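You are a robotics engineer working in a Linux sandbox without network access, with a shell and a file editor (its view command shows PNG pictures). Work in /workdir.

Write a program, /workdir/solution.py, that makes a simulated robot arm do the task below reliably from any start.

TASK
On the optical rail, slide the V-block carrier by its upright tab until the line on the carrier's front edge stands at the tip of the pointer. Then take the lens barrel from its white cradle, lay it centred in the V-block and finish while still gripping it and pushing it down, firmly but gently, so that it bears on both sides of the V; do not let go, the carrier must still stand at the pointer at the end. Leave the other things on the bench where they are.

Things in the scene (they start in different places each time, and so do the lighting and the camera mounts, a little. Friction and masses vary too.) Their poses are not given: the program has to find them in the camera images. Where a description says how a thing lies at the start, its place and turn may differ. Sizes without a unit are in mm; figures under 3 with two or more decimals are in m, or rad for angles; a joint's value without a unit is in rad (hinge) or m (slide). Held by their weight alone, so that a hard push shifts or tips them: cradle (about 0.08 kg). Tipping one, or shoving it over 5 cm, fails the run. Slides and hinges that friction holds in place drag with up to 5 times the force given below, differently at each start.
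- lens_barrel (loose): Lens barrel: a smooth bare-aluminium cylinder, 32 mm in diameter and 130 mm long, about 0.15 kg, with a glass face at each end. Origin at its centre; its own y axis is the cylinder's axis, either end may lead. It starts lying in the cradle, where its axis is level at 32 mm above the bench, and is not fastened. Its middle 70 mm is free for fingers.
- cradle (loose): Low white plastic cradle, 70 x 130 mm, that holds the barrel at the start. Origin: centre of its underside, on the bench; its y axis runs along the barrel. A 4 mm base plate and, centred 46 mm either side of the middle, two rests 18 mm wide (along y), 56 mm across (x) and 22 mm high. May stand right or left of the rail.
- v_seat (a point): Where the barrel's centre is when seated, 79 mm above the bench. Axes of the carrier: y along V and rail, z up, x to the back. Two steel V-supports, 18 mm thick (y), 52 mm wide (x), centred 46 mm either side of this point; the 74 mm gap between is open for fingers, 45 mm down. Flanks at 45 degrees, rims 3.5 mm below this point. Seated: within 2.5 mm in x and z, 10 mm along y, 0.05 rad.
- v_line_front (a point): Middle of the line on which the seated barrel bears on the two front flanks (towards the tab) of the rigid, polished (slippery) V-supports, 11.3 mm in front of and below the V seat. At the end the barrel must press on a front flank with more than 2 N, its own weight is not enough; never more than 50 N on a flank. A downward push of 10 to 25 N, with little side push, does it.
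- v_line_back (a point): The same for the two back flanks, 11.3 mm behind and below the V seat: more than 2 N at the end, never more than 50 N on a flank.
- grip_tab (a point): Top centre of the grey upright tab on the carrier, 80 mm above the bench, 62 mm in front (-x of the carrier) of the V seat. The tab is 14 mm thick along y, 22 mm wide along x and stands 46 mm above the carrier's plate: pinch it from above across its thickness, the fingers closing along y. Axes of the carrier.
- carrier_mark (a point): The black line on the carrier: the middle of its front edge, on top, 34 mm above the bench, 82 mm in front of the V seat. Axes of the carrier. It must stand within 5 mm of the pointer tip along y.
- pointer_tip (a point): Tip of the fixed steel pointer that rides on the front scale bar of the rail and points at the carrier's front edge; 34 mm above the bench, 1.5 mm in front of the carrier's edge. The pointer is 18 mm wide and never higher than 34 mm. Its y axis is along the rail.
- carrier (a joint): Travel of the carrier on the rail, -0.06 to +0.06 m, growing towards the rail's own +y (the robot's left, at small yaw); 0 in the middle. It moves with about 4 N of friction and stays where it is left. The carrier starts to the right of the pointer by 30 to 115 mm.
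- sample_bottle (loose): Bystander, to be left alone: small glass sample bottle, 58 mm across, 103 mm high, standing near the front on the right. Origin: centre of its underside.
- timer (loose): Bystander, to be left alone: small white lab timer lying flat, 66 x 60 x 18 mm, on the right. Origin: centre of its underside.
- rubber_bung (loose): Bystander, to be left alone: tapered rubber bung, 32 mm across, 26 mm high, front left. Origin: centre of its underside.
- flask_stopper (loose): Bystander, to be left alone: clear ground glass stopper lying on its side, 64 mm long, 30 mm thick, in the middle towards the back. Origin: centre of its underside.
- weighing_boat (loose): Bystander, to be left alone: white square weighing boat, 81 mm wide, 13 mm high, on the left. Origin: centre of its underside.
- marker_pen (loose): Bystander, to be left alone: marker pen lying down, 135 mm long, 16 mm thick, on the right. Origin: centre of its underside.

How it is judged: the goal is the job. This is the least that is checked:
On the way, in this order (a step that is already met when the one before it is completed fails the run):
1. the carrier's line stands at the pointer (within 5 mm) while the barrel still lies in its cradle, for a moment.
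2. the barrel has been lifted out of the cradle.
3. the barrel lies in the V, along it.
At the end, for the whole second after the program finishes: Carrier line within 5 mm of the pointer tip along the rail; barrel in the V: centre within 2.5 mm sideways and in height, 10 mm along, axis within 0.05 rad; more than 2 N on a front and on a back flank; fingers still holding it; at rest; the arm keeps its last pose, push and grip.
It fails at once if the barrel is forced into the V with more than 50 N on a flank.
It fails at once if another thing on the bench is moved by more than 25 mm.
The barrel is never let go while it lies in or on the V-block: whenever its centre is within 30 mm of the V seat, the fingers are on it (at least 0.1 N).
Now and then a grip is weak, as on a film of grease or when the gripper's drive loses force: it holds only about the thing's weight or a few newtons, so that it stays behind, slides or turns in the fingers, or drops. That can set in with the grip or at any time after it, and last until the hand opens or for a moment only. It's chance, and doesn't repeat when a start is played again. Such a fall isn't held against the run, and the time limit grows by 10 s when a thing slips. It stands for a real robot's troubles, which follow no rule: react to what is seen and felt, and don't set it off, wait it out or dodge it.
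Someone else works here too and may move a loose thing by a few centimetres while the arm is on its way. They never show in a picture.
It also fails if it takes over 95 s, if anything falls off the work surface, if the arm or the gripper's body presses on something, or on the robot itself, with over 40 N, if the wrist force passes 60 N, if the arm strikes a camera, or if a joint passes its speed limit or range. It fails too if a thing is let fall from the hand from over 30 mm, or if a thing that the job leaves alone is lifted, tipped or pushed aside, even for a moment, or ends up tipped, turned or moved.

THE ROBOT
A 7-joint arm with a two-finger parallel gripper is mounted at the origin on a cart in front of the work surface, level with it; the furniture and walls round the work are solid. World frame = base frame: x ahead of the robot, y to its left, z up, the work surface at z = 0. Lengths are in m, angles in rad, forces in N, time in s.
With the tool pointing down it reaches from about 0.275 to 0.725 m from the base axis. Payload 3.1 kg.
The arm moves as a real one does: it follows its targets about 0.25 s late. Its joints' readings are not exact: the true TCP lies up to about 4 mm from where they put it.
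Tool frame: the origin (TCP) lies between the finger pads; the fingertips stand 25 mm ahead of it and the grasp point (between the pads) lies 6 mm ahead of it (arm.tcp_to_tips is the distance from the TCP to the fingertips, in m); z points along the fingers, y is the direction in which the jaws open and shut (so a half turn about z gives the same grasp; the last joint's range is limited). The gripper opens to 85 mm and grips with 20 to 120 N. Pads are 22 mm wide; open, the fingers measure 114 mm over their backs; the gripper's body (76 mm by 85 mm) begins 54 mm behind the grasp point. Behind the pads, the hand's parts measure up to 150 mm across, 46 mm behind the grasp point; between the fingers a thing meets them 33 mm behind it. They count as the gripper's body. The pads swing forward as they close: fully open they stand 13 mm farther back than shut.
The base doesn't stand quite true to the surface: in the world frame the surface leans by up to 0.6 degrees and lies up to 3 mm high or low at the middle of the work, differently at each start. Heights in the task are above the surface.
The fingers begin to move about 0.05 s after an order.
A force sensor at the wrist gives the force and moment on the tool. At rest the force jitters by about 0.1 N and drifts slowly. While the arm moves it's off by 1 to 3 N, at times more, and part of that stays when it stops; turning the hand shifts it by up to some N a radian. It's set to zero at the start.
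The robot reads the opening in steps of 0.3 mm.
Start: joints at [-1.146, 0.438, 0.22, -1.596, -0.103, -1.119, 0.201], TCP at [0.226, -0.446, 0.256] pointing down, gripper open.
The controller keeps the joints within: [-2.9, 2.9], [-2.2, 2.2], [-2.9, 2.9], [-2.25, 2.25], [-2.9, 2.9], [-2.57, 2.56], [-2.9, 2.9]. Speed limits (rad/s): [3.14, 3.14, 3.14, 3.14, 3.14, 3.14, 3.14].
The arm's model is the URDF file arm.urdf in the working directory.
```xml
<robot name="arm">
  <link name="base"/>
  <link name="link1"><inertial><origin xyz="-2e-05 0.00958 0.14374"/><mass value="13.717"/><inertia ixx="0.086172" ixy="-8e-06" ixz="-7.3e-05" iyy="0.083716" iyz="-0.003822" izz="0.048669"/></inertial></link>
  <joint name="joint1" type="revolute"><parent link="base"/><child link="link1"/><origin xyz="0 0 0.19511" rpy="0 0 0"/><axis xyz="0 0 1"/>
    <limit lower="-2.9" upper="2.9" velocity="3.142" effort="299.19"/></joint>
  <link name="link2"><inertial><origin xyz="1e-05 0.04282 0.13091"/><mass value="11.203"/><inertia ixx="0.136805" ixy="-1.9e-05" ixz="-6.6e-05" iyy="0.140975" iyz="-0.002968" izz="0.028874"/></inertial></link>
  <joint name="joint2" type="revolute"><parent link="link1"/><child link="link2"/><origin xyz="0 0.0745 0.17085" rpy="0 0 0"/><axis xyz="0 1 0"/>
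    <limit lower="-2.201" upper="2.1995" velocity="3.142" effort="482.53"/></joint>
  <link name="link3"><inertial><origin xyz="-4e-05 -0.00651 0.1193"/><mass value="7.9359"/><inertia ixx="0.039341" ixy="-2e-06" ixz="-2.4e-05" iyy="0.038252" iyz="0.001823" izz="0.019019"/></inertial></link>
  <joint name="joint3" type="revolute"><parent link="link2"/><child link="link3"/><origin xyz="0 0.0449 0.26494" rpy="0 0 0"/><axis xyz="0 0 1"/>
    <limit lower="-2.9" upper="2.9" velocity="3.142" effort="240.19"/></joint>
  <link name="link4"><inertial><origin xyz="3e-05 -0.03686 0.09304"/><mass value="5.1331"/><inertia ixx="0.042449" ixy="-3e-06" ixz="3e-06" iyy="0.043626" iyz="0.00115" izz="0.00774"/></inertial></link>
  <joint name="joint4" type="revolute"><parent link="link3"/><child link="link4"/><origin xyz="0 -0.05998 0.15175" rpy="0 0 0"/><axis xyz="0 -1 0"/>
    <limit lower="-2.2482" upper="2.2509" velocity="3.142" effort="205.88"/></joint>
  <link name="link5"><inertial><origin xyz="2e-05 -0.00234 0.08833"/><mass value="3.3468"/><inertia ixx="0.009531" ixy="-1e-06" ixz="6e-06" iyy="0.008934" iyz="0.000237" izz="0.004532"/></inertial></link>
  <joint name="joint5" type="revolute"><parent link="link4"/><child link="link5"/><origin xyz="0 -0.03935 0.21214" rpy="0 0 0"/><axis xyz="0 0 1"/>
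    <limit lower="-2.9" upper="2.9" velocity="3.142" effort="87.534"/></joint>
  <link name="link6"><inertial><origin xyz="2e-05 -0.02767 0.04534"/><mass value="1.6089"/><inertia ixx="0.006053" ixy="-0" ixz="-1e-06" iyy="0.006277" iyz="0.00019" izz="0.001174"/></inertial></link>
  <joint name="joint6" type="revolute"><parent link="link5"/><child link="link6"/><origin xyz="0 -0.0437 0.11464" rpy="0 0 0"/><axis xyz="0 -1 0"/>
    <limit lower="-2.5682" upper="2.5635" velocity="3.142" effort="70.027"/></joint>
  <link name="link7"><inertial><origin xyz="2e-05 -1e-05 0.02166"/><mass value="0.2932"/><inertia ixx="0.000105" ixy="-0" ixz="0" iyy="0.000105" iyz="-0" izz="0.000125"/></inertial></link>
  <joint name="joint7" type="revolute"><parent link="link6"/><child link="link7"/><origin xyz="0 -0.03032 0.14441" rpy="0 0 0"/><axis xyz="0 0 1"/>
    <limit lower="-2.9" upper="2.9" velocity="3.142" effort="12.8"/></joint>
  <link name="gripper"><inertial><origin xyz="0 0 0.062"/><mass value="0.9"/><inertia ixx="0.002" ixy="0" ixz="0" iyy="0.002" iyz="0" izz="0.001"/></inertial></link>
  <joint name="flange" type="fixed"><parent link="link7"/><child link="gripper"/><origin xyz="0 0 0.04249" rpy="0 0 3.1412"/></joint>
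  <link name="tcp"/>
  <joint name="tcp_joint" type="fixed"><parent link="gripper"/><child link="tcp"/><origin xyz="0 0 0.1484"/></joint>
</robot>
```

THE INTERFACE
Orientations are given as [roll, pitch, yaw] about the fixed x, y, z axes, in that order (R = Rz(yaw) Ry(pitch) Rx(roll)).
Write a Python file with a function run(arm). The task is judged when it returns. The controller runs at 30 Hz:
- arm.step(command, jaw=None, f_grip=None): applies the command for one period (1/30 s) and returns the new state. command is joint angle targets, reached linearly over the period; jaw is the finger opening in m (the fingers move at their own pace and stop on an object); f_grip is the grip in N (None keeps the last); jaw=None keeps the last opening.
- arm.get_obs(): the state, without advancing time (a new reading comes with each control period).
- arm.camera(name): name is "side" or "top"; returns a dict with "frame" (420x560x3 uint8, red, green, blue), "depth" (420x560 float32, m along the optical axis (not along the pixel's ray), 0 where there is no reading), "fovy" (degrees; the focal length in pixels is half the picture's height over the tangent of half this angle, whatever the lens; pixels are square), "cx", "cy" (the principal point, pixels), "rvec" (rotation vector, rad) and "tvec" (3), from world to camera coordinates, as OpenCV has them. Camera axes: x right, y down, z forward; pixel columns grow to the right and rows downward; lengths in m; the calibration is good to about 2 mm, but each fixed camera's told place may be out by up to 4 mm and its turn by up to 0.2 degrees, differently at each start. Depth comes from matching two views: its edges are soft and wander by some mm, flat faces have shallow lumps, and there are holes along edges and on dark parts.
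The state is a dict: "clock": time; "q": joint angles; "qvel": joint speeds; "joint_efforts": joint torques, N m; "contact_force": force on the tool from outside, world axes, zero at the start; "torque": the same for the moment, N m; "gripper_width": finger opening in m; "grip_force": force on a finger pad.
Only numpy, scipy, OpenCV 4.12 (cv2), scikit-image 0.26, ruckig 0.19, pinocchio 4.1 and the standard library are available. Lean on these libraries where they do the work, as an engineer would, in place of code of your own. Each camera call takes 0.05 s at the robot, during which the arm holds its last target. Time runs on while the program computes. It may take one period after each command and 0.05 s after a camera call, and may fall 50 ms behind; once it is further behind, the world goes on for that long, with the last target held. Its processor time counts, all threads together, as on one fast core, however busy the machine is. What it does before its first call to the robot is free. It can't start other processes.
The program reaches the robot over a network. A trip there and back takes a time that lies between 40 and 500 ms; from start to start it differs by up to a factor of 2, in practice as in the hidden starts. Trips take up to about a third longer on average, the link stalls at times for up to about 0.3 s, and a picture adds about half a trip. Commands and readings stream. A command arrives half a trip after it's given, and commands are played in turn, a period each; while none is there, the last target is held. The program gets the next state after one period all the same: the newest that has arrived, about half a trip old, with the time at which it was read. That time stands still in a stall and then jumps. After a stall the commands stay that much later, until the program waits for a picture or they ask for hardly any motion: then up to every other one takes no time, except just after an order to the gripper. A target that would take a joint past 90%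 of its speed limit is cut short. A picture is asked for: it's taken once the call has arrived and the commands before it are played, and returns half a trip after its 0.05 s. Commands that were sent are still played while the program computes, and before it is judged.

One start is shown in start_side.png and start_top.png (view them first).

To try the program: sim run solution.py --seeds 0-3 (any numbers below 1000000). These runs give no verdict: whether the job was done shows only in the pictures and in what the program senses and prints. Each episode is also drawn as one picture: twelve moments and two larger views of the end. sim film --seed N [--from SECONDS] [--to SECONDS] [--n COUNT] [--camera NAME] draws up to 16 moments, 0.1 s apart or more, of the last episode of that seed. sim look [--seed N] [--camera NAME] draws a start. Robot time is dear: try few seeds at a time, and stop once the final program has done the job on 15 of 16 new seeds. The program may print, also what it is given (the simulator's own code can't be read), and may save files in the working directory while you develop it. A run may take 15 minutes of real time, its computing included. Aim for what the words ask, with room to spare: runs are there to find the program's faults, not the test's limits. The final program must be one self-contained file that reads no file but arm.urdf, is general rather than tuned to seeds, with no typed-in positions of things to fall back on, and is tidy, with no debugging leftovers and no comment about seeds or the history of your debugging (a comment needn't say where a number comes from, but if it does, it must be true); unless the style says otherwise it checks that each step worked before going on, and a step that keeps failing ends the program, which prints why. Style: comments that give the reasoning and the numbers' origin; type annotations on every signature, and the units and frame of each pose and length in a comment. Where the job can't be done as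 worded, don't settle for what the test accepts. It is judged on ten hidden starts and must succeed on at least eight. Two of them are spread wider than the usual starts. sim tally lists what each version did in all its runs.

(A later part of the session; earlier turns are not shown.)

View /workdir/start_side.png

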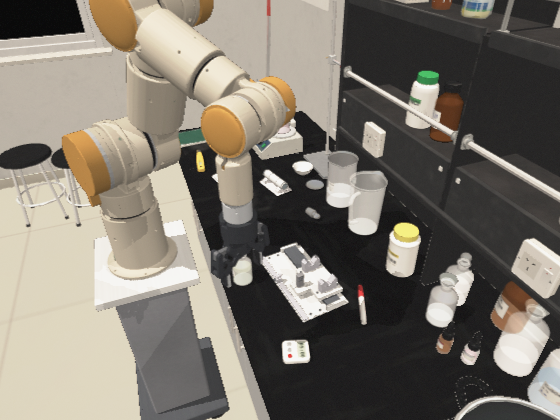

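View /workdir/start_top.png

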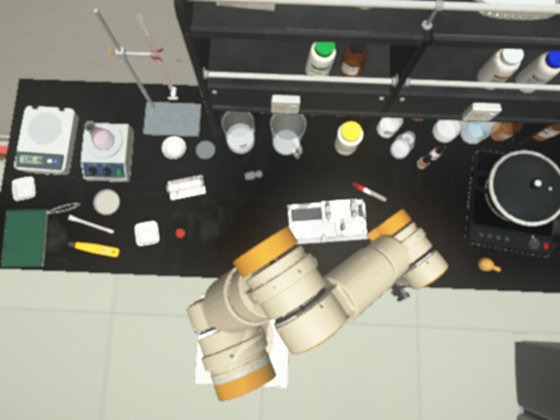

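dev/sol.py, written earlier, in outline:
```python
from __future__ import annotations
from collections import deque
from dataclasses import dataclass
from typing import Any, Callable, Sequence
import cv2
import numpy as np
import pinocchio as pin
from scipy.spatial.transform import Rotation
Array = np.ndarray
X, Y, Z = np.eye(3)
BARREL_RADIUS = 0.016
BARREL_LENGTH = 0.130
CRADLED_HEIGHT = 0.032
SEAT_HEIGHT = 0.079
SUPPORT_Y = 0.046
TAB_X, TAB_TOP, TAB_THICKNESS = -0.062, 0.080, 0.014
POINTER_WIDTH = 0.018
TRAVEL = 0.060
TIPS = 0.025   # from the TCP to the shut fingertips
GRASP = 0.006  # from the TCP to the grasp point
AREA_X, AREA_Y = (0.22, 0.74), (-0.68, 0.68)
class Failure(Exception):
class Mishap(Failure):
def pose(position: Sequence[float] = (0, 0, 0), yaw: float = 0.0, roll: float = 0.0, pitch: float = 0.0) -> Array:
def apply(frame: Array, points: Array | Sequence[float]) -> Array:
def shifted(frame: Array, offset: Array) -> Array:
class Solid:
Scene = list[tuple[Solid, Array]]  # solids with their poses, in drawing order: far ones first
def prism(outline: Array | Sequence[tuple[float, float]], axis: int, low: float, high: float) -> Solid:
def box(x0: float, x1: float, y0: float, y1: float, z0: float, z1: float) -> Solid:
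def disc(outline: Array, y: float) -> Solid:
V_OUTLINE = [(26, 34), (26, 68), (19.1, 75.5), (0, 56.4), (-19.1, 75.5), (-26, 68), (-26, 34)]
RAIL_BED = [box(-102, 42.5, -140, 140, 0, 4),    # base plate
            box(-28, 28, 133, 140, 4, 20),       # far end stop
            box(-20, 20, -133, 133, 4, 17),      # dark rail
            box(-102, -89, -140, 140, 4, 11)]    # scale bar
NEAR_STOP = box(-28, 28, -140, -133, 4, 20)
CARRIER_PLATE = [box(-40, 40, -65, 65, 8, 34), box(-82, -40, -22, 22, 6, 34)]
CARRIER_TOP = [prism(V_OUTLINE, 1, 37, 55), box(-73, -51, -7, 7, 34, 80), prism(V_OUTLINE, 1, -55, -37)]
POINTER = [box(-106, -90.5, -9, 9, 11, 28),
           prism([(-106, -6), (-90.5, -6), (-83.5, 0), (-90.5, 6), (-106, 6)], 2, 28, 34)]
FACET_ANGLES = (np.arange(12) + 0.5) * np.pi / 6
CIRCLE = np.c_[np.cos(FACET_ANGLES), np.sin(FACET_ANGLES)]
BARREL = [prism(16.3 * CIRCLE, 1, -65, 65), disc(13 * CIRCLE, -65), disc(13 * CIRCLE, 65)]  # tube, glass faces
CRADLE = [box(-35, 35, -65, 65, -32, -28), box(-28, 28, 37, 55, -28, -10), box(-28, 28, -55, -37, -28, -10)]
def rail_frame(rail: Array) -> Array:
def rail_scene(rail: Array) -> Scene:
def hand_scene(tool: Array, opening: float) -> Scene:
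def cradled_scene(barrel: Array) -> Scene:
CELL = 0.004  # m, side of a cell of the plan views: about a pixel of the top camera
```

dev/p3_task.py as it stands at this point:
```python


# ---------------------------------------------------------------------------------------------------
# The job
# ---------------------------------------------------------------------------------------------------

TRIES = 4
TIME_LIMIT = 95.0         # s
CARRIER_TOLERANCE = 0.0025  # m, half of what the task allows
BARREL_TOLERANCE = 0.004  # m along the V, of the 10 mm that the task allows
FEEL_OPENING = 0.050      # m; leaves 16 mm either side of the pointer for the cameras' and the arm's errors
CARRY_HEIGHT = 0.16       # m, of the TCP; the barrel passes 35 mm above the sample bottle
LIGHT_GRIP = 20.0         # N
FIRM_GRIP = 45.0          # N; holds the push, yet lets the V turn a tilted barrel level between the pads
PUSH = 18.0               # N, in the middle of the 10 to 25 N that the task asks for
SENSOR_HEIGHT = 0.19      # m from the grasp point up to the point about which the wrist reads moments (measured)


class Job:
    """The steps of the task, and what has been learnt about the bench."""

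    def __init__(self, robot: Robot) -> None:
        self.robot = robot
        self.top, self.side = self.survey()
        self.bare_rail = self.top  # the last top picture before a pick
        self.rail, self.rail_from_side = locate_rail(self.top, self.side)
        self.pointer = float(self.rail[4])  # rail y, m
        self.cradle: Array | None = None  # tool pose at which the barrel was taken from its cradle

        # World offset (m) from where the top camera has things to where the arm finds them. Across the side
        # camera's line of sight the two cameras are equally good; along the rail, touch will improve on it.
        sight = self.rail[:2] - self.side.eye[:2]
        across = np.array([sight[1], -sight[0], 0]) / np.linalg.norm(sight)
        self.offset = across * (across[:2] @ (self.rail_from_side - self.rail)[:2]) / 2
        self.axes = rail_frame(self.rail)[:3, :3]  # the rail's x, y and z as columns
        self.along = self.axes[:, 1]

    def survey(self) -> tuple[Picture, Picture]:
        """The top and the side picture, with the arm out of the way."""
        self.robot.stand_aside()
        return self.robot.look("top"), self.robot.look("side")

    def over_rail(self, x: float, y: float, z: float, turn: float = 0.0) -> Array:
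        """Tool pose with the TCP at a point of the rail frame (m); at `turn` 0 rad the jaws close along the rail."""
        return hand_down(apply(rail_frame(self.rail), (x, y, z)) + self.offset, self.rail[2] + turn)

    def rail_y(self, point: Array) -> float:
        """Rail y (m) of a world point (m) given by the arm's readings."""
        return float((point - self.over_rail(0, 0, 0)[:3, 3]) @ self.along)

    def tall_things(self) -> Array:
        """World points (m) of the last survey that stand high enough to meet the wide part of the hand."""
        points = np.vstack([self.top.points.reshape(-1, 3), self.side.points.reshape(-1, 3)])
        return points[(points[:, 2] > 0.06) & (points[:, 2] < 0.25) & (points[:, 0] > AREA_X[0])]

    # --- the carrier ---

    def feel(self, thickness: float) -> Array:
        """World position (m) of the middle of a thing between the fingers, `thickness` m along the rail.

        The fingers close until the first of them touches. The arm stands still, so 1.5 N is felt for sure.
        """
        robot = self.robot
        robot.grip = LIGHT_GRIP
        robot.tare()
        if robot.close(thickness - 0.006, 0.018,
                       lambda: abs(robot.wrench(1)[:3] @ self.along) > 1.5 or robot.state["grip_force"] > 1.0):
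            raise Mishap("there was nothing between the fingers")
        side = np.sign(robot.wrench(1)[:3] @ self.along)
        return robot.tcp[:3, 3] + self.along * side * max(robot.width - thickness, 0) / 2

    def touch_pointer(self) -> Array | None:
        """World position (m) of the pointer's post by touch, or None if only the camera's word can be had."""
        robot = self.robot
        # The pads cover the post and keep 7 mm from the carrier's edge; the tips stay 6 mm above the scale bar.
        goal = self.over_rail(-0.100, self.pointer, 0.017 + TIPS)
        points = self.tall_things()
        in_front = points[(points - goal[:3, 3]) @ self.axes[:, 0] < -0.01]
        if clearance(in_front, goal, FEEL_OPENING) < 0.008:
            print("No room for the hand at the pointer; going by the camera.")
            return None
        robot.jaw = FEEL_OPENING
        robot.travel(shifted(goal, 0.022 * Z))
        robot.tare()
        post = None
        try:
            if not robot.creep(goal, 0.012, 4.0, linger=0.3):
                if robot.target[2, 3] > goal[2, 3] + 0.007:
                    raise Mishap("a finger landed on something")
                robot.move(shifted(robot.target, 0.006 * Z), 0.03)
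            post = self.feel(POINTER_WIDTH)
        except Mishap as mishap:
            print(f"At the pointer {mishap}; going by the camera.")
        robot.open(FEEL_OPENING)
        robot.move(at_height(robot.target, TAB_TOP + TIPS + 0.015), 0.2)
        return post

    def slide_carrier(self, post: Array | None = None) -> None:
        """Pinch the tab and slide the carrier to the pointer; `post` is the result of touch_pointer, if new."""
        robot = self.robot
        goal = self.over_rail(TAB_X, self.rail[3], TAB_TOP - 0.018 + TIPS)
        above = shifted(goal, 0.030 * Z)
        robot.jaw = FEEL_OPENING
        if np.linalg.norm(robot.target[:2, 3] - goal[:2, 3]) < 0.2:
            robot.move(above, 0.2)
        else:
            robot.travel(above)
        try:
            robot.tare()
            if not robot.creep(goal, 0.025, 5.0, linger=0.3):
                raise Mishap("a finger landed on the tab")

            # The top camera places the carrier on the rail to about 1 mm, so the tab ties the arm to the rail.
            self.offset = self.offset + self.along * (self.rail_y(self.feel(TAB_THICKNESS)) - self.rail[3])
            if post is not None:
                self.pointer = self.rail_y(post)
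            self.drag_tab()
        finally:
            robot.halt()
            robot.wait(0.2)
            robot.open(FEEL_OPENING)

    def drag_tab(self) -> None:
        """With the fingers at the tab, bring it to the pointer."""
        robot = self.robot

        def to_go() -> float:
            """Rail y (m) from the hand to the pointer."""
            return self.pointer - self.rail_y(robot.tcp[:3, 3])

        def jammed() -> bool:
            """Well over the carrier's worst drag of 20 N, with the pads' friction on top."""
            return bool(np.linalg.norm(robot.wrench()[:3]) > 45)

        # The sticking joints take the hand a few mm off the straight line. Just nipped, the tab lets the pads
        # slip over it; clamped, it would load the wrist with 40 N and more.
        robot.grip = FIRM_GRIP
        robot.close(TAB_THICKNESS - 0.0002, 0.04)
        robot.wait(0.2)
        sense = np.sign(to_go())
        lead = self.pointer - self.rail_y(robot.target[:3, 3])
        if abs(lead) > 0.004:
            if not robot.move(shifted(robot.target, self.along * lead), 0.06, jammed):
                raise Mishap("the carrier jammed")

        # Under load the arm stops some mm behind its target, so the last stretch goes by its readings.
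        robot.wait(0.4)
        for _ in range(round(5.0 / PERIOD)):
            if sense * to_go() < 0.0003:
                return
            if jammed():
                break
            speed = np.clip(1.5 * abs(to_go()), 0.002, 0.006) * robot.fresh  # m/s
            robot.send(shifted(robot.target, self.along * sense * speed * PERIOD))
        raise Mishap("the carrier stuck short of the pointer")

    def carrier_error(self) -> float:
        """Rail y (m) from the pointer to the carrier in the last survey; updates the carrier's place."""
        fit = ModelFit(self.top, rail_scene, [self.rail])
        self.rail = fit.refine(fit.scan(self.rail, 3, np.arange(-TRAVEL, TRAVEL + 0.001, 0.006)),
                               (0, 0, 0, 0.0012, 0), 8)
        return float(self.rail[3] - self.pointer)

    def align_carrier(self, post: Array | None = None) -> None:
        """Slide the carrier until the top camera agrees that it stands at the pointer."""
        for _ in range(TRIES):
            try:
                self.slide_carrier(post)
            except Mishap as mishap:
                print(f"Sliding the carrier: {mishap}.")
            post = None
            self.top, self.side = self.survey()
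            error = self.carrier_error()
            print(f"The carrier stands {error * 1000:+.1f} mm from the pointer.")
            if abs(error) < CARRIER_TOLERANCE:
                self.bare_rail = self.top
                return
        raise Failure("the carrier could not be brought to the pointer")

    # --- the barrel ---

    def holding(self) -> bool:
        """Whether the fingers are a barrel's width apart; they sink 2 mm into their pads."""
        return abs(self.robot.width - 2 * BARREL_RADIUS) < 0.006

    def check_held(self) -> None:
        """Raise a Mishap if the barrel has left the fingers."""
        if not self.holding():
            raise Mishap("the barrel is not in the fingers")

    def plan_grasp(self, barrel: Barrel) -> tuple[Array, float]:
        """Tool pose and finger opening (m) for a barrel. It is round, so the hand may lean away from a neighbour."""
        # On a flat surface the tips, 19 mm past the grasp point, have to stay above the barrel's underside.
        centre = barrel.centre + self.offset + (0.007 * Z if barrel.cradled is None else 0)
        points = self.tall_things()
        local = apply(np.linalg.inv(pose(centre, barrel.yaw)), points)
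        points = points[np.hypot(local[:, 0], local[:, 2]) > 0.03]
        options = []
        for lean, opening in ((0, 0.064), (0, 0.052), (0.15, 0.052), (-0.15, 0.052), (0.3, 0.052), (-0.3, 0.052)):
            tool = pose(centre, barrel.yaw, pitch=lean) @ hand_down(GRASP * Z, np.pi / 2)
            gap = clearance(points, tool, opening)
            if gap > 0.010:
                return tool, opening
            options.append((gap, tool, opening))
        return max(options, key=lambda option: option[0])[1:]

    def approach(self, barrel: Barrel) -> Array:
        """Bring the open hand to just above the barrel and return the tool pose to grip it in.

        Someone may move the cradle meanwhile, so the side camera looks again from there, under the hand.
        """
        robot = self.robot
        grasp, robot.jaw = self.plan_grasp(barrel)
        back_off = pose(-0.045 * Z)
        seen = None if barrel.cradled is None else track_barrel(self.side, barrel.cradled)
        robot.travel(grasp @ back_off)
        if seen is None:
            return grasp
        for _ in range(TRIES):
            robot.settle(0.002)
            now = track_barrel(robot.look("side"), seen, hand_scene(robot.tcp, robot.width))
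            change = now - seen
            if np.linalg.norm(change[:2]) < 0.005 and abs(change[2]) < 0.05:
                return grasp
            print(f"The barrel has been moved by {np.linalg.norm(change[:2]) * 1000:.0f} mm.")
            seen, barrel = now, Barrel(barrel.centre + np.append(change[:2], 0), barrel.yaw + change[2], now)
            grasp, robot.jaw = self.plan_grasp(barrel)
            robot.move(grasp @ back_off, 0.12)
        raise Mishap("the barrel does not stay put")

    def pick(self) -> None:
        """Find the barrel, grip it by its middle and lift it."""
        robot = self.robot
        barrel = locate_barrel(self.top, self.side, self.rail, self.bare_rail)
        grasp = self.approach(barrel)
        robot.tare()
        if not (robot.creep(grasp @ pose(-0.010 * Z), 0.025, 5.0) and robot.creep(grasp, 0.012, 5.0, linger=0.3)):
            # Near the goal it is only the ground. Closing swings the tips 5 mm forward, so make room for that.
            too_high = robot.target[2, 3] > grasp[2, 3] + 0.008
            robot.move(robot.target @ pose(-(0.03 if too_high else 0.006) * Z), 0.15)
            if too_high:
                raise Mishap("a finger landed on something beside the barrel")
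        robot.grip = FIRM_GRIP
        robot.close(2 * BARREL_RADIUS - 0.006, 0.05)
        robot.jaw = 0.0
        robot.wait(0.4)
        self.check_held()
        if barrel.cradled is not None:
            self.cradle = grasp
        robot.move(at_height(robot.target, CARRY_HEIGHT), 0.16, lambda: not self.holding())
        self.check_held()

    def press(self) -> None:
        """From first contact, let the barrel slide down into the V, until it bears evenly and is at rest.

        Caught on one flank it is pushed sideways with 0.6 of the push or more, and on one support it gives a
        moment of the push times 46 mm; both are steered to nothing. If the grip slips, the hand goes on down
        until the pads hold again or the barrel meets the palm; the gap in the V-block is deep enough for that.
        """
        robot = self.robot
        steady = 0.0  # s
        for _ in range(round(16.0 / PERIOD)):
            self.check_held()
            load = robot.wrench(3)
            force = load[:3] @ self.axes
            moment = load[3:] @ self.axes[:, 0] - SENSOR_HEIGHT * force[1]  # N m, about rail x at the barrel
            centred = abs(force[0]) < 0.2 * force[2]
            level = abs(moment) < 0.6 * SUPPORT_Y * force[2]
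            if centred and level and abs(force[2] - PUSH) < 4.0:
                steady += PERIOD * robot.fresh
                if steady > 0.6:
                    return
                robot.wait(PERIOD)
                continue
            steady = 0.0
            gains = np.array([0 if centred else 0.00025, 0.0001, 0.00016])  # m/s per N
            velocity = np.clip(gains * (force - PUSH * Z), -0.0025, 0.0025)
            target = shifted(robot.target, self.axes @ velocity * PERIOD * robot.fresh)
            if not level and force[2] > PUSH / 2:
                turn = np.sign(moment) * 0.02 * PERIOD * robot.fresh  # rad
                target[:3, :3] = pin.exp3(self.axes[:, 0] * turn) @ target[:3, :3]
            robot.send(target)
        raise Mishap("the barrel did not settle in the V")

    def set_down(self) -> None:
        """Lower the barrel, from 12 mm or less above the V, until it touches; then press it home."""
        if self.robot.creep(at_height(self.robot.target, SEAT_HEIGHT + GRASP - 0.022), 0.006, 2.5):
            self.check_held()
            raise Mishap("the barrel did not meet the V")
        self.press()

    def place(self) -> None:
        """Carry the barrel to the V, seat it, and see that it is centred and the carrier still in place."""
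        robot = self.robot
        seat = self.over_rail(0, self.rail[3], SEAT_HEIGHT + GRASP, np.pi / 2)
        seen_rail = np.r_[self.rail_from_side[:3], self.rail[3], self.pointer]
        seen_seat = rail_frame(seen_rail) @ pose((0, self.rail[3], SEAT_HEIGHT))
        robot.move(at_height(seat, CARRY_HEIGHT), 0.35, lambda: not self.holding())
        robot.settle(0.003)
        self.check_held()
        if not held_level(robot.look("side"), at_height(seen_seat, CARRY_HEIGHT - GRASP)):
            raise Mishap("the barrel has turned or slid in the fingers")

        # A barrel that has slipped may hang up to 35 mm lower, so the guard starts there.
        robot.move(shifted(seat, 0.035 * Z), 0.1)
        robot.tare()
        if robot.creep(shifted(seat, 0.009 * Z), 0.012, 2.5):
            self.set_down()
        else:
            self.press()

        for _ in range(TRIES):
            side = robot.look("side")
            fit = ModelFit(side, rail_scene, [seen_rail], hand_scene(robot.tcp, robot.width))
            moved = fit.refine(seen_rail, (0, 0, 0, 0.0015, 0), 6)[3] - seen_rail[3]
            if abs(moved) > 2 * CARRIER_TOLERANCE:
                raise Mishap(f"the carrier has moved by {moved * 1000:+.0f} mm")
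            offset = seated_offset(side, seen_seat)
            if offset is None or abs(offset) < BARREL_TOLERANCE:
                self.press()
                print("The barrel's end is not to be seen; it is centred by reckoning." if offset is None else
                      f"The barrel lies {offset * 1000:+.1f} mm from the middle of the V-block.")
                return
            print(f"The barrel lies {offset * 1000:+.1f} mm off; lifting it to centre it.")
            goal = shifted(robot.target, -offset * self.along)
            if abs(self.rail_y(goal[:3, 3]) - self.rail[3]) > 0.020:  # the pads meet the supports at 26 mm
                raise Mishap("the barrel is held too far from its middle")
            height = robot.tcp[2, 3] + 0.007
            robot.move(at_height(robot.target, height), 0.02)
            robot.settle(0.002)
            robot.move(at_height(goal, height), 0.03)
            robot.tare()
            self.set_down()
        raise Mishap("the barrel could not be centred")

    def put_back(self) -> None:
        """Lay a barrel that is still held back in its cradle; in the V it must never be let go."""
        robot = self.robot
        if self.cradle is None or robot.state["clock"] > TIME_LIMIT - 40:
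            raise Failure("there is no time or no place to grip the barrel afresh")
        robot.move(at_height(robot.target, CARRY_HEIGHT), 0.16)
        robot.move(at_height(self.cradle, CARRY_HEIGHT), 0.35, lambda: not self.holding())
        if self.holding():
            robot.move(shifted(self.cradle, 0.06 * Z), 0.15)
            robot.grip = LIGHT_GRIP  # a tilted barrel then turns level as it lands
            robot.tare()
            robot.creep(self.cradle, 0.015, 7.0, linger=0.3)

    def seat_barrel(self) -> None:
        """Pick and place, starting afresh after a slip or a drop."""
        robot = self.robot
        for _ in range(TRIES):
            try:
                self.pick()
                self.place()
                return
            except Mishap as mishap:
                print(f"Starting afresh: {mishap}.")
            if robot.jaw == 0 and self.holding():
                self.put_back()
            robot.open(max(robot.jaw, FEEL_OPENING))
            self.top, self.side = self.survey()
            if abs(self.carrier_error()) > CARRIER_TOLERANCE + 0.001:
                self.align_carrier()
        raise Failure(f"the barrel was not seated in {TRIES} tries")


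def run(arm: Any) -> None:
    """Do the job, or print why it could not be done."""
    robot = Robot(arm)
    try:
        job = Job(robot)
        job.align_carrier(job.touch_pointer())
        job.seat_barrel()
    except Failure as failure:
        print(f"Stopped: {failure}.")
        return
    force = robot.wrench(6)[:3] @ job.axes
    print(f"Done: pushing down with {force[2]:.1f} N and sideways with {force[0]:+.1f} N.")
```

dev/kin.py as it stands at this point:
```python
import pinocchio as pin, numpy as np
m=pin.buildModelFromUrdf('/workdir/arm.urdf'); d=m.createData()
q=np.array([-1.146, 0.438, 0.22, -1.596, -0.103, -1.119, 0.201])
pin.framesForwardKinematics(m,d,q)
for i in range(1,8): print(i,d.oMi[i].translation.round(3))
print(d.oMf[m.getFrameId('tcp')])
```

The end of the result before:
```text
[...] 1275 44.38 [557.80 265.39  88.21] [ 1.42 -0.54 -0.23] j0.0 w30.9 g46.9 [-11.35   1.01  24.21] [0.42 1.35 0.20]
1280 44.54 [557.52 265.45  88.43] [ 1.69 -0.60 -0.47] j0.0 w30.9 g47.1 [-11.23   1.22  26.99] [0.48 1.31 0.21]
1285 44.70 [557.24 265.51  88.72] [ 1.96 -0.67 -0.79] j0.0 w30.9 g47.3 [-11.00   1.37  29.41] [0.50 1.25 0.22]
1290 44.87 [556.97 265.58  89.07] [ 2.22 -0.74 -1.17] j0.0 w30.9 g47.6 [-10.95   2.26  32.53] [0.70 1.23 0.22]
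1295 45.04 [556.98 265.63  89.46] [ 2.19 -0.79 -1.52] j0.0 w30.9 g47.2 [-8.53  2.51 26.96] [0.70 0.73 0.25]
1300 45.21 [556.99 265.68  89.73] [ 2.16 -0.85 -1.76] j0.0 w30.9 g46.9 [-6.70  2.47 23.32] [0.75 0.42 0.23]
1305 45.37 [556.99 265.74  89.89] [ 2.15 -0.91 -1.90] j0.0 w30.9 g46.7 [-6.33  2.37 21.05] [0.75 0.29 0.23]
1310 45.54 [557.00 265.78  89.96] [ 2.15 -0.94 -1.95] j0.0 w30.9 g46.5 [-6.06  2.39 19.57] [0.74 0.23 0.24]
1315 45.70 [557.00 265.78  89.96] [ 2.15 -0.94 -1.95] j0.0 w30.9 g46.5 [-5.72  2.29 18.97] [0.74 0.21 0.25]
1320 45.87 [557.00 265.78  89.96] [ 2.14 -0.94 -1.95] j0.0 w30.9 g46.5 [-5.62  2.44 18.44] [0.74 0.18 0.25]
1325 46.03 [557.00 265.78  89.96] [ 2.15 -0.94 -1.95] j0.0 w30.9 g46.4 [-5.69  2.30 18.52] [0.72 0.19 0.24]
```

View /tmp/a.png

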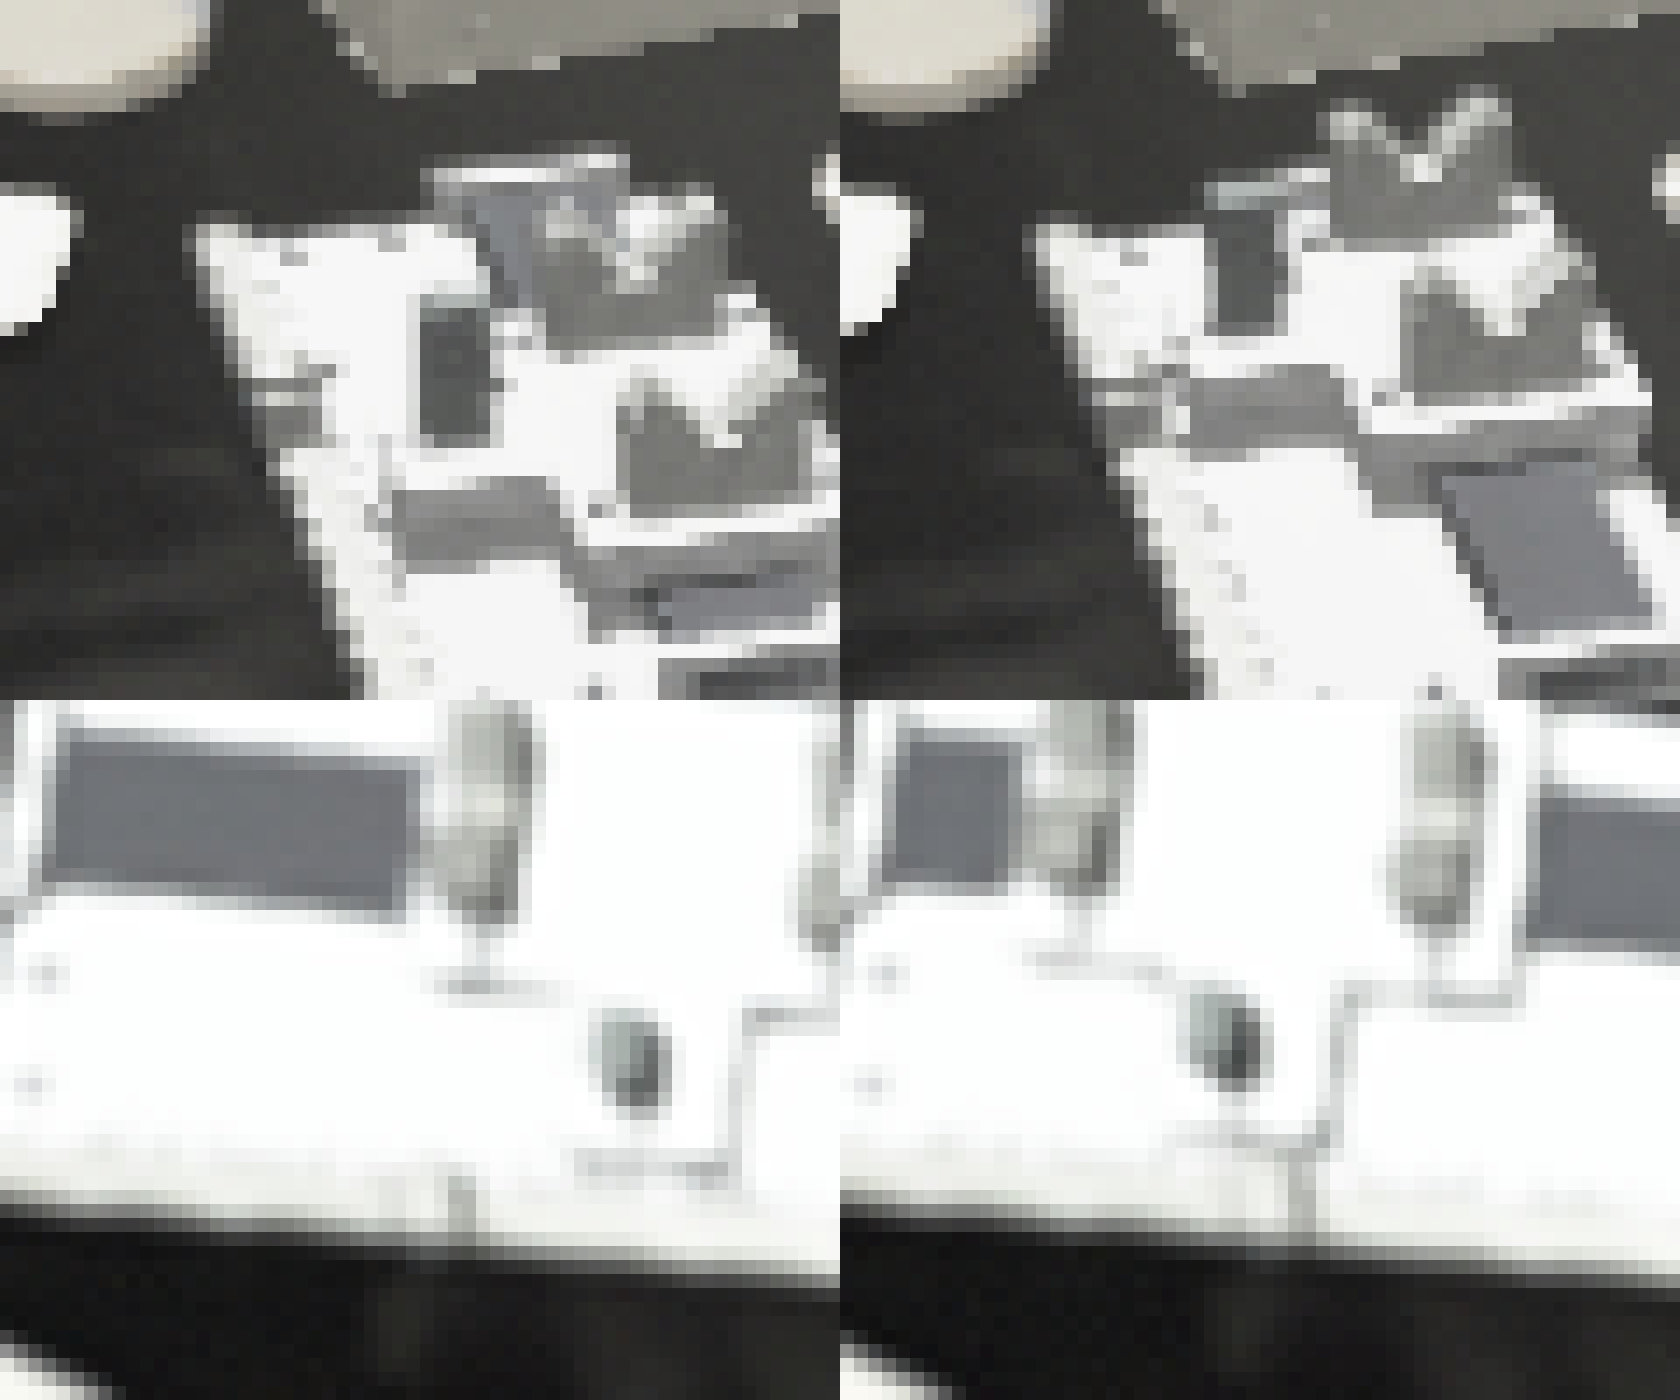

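```bash
cd /workdir/dev; python - <<'E'
s=open('p3_task.py').read()
a=s.index("    def feel(");b=s.index("    def slide_carrier(")
s=s[:a]+'''    def feel(self) -> tuple[float, Array]:
        """Close the fingers until the first of them touches; the arm stands still, so 1.5 N is felt for sure.

        Returns which finger it was (+1 or -1 along the rail) and the world position (m) of its pad.
        """
        robot = self.robot
        robot.grip = LIGHT_GRIP
        robot.tare()
        if robot.close(0.004, 0.018,
                       lambda: abs(robot.wrench(1)[:3] @ self.along) > 1.5 or robot.state["grip_force"] > 1.0):
            raise Mishap("there was nothing between the fingers")
        finger = float(np.sign(robot.wrench(1)[:3] @ self.along))
        return finger, robot.tcp[:3, 3] + self.along * finger * robot.width / 2

    def gauge_post(self) -> Array | None:
        """Feel both flanks of the pointer's post. Its middle (world, m), or None if they do not make sense."""
        robot = self.robot
        finger, first = self.feel()
        robot.open(min(robot.width + 0.016, FEEL_OPENING))
        # With the hand 3 mm past the middle, the other finger is the first to touch.
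        shift = (first - robot.target[:3, 3]) @ self.along - finger * (POINTER_WIDTH / 2 - 0.003)
        if not robot.creep(shifted(robot.target, shift * self.along), 0.012, 4.0):
            return None
        other, second = self.feel()
        # Its top plate is narrower than the post; anything wider means that a fingertip has scraped the scale bar.
        if other == finger or finger * (first - second) @ self.along > POINTER_WIDTH + 0.002:
            return None
        return (first + second) / 2

    def touch_pointer(self) -> Array | None:
        """World position (m) of the pointer's post by touch, or None if only the camera's word can be had."""
        robot = self.robot
        # The pads cover the post and keep 7 mm from the carrier's edge. The tips go half way between the scale
        # bar (11 mm) and the pointer's top (34 mm), as the bench and the arm together may be 10 mm out in height.
        goal = self.over_rail(-0.100, self.pointer, 0.022 + TIPS)
        points = self.tall_things()
        in_front = points[(points - goal[:3, 3]) @ self.axes[:, 0] < -0.01]
        post = None
        if clearance(in_front, goal, FEEL_OPENING) > 0.008:
            robot.jaw = FEEL_OPENING
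            robot.travel(shifted(goal, 0.018 * Z))
            for _ in range(2):
                robot.tare()
                if not robot.creep(goal, 0.012, 4.0, linger=0.3):
                    break
                try:
                    post = self.gauge_post()
                    goal = shifted(goal, 0.005 * Z)  # for another try, clear of the scale bar
                except Mishap:
                    goal = shifted(goal, -0.005 * Z)  # the fingers closed above the pointer
                robot.open(FEEL_OPENING)
                if post is not None:
                    break
            robot.move(at_height(robot.target, TAB_TOP + TIPS + 0.015), 0.2)
        if post is None:
            print("The pointer could not be felt; going by the camera.")
        return post

'''+s[b:]
s=s.replace('''            self.offset = self.offset + self.along * (self.rail_y(self.feel(TAB_THICKNESS)) - self.rail[3])
''','''            finger, pad = self.feel()
            self.offset = self.offset + self.along * (self.rail_y(pad) - finger * TAB_THICKNESS / 2 - self.rail[3])
''')
s=s.replace('''                self.pointer = self.rail_y(post)
''','''                self.pointer = self.rail_y(post)
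                print(f"Touch puts the pointer {(self.pointer - self.rail[4]) * 1000:+.1f} mm from where it was seen.")
''')
a=s.index("    def drag_tab(");b=s.index("    def carrier_error(")
s=s[:a]+'''    def drag_tab(self) -> None:
        """With the fingers at the tab, bring it to the pointer.

        The sticking joints try to take the hand a few mm off the rail's line. So the tab is only nipped, which
        lets the pads slip over it, and the hand gives way to any force across the rail.
        """
        robot = self.robot
        robot.grip = FIRM_GRIP  # not reached at this opening, but keeps the drag from forcing the fingers apart
        robot.close(TAB_THICKNESS - 0.0002, 0.04)
        robot.wait(0.2)
        sense = np.sign(self.pointer - self.rail_y(robot.tcp[:3, 3]))
        speed = 0.0  # m/s
        for _ in range(round(10.0 / PERIOD)):
            to_go = sense * (self.pointer - self.rail_y(robot.tcp[:3, 3]))
            if to_go < 0.0004:
                return
            force = robot.wrench()[:3] @ self.axes
            if np.linalg.norm(force) > 45:  # the carrier drags with 20 N at most
                raise Mishap("the carrier jammed")
            # Brake as the target nears the pointer. Under load the arm stops up to 8 mm behind its target, so
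            # go on slowly until the readings are there too.
            lead = sense * (self.pointer - self.rail_y(robot.target[:3, 3]))
            wanted = max(min(3.0 * lead, 0.045), np.clip(1.5 * to_go, 0.002, 0.006))
            speed = min(wanted, speed + 0.04 * PERIOD)
            velocity = np.clip(0.0003 * force, -0.005, 0.005)
            velocity[1] = sense * speed
            robot.send(shifted(robot.target, self.axes @ velocity * PERIOD * robot.fresh))
        raise Mishap("the carrier stuck short of the pointer")

'''+s[b:]
s=s.replace("centred = abs(force[0]) < 0.2 * force[2]","centred = abs(force[0]) < 0.25 * force[2]")
s=s.replace('''            gains = np.array([0 if centred else 0.00025, 0.0001, 0.00016])  # m/s per N
''','''            # m/s per N. Steering sideways can add to the push when a joint sticks, so an excess is shed first.
            gains = (0, 0.0001, 0.0003) if force[2] > PUSH + 4.0 else (0 if centred else 0.0003, 0.0001, 0.00016)
''')
s=s.replace("np.linalg.norm(change[:2]) < 0.005 and","np.linalg.norm(change[:2]) < 0.008 and")
open('p3_task.py','w').write(s)
E
cat p1_vision.py p2_robot.py p3_task.py > sol.py
cat > t4.py <<'E'
import sol,pickle,sys
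from sol import *
np.set_printoptions(precision=1,suppress=True,linewidth=160)
m=pin.buildModelFromUrdf('/workdir/arm.urdf');d=m.createData()
def fk(q): pin.framesForwardKinematics(m,d,q);return d.oMf[m.getFrameId('tcp')].homogeneous.copy()
M=sol.ModelFit;rng=np.random.default_rng(0)
for f in sys.argv[1:]:
    log,pics=pickle.load(open(f,'rb'));P=[(Picture(n,c),fk(log[i-1][3]['q'])) for n,i,c in pics[:5]]
    a,b=locate_rail(P[0][0],P[1][0]);B=locate_barrel(P[2][0],P[3][0],a,P[2][0]);out=[]
    for c in (40,55,80,120):
        sol.ModelFit=lambda *a,ceiling=255:M(*a,ceiling=c)
        x=track_barrel(P[3][0],B.cradled);e=x+[.03,-.02,.2,0];h=hand_scene(P[4][1],.064)
        out.append(np.array([track_barrel(P[4][0],k,h)[1]-x[1] for k in(x,e)])*1000)
    sol.ModelFit=M;print(*out)
E
OMP_NUM_THREADS=1 python t4.py ../data/r{7560168,6959884,1705722,6164408,1682379,6842236,2201674,1798462}.pkl; cat sol.py rec.py > x.py; cd ..;  sim run dev/x.py --seeds 7,10,11
```

```text
[0.5 0.5] [-0.1 -0.3] [-0.3 -0.3] [0.4 0.5]
[-0.9 -1.3] [-0.7 -0.8] [-0.6 -0.6] [1.9 1.9]
[-0.4 -0.2] [-0.2 -0.4] [ 0.  -0.2] [0.3 0.3]
[-0.6 -5.9] [-0.3 -5.8] [-0.4 -0.4] [-0.2 -5. ]
[-0.3 -0.3] [-0.6 -0.7] [1.5 1.5] [ 0. -0.]
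[-2.8 -2.8] [-0.4 -0.4] [-0.  -2.4] [-0.  -2.3]
[-1.7 -1.7] [-1.1 -3.5] [-5.5 -5.5] [0.7 0.7]
[-0.4 -4.8] [-0.  -3.9] [ 0.2 -2.1] [ 0.5 -3. ]
seed 7: ran (49.87 s, 0.93 s of it while the program computed)
  peaks (forces smoothed over 0.04 s; joint_speed as a share of its limit): {'wrist_N': 27.18, 'joint_speed': 0.57}
  printed:
    Touch puts the pointer +1.1 mm from where it was seen.
    The carrier stands +0.4 mm from the pointer.
    The barrel lies -3.3 mm from the middle of the V-block.
    Done: pushing down with 16.9 N and sideways with -3.9 N.
    data/r8436256.pkl
seed 10: ran (48.16 s, 1.02 s of it while the program computed)
  peaks (forces smoothed over 0.04 s; joint_speed as a share of its limit): {'wrist_N': 25.27, 'joint_speed': 0.46}
  printed:
    Touch puts the pointer +0.8 mm from where it was seen.
    The carrier stands -1.0 mm from the pointer.
    The barrel lies +0.2 mm from the middle of the V-block.
    Done: pushing down with 18.3 N and sideways with +0.9 N.
    data/r8789591.pkl
seed 11: ran (69.14 s, 1.14 s of it while the program computed)
  peaks (forces smoothed over 0.04 s; joint_speed as a share of its limit): {'wrist_N': 45.8, 'joint_speed': 0.69}
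  printed:
    Touch puts the pointer +4.7 mm from where it was seen.
    Sliding the carrier: the carrier jammed.
    The carrier stands -61.8 mm from the pointer.
    The carrier stands -0.2 mm from the pointer.
    The barrel lies -5.8 mm off; lifting it to centre it.
    Starting afresh: the carrier has moved by +6 mm.
    Stopped: there is no time or no place to grip the barrel afresh.
    data/r6553382.pkl
seed 7 drawn, picture: /workdir/pics/film_22_7.png
seed 10 drawn, picture: /workdir/pics/film_22_10.png
seed 11 drawn, picture: /workdir/pics/film_22_11.png
3 run
```

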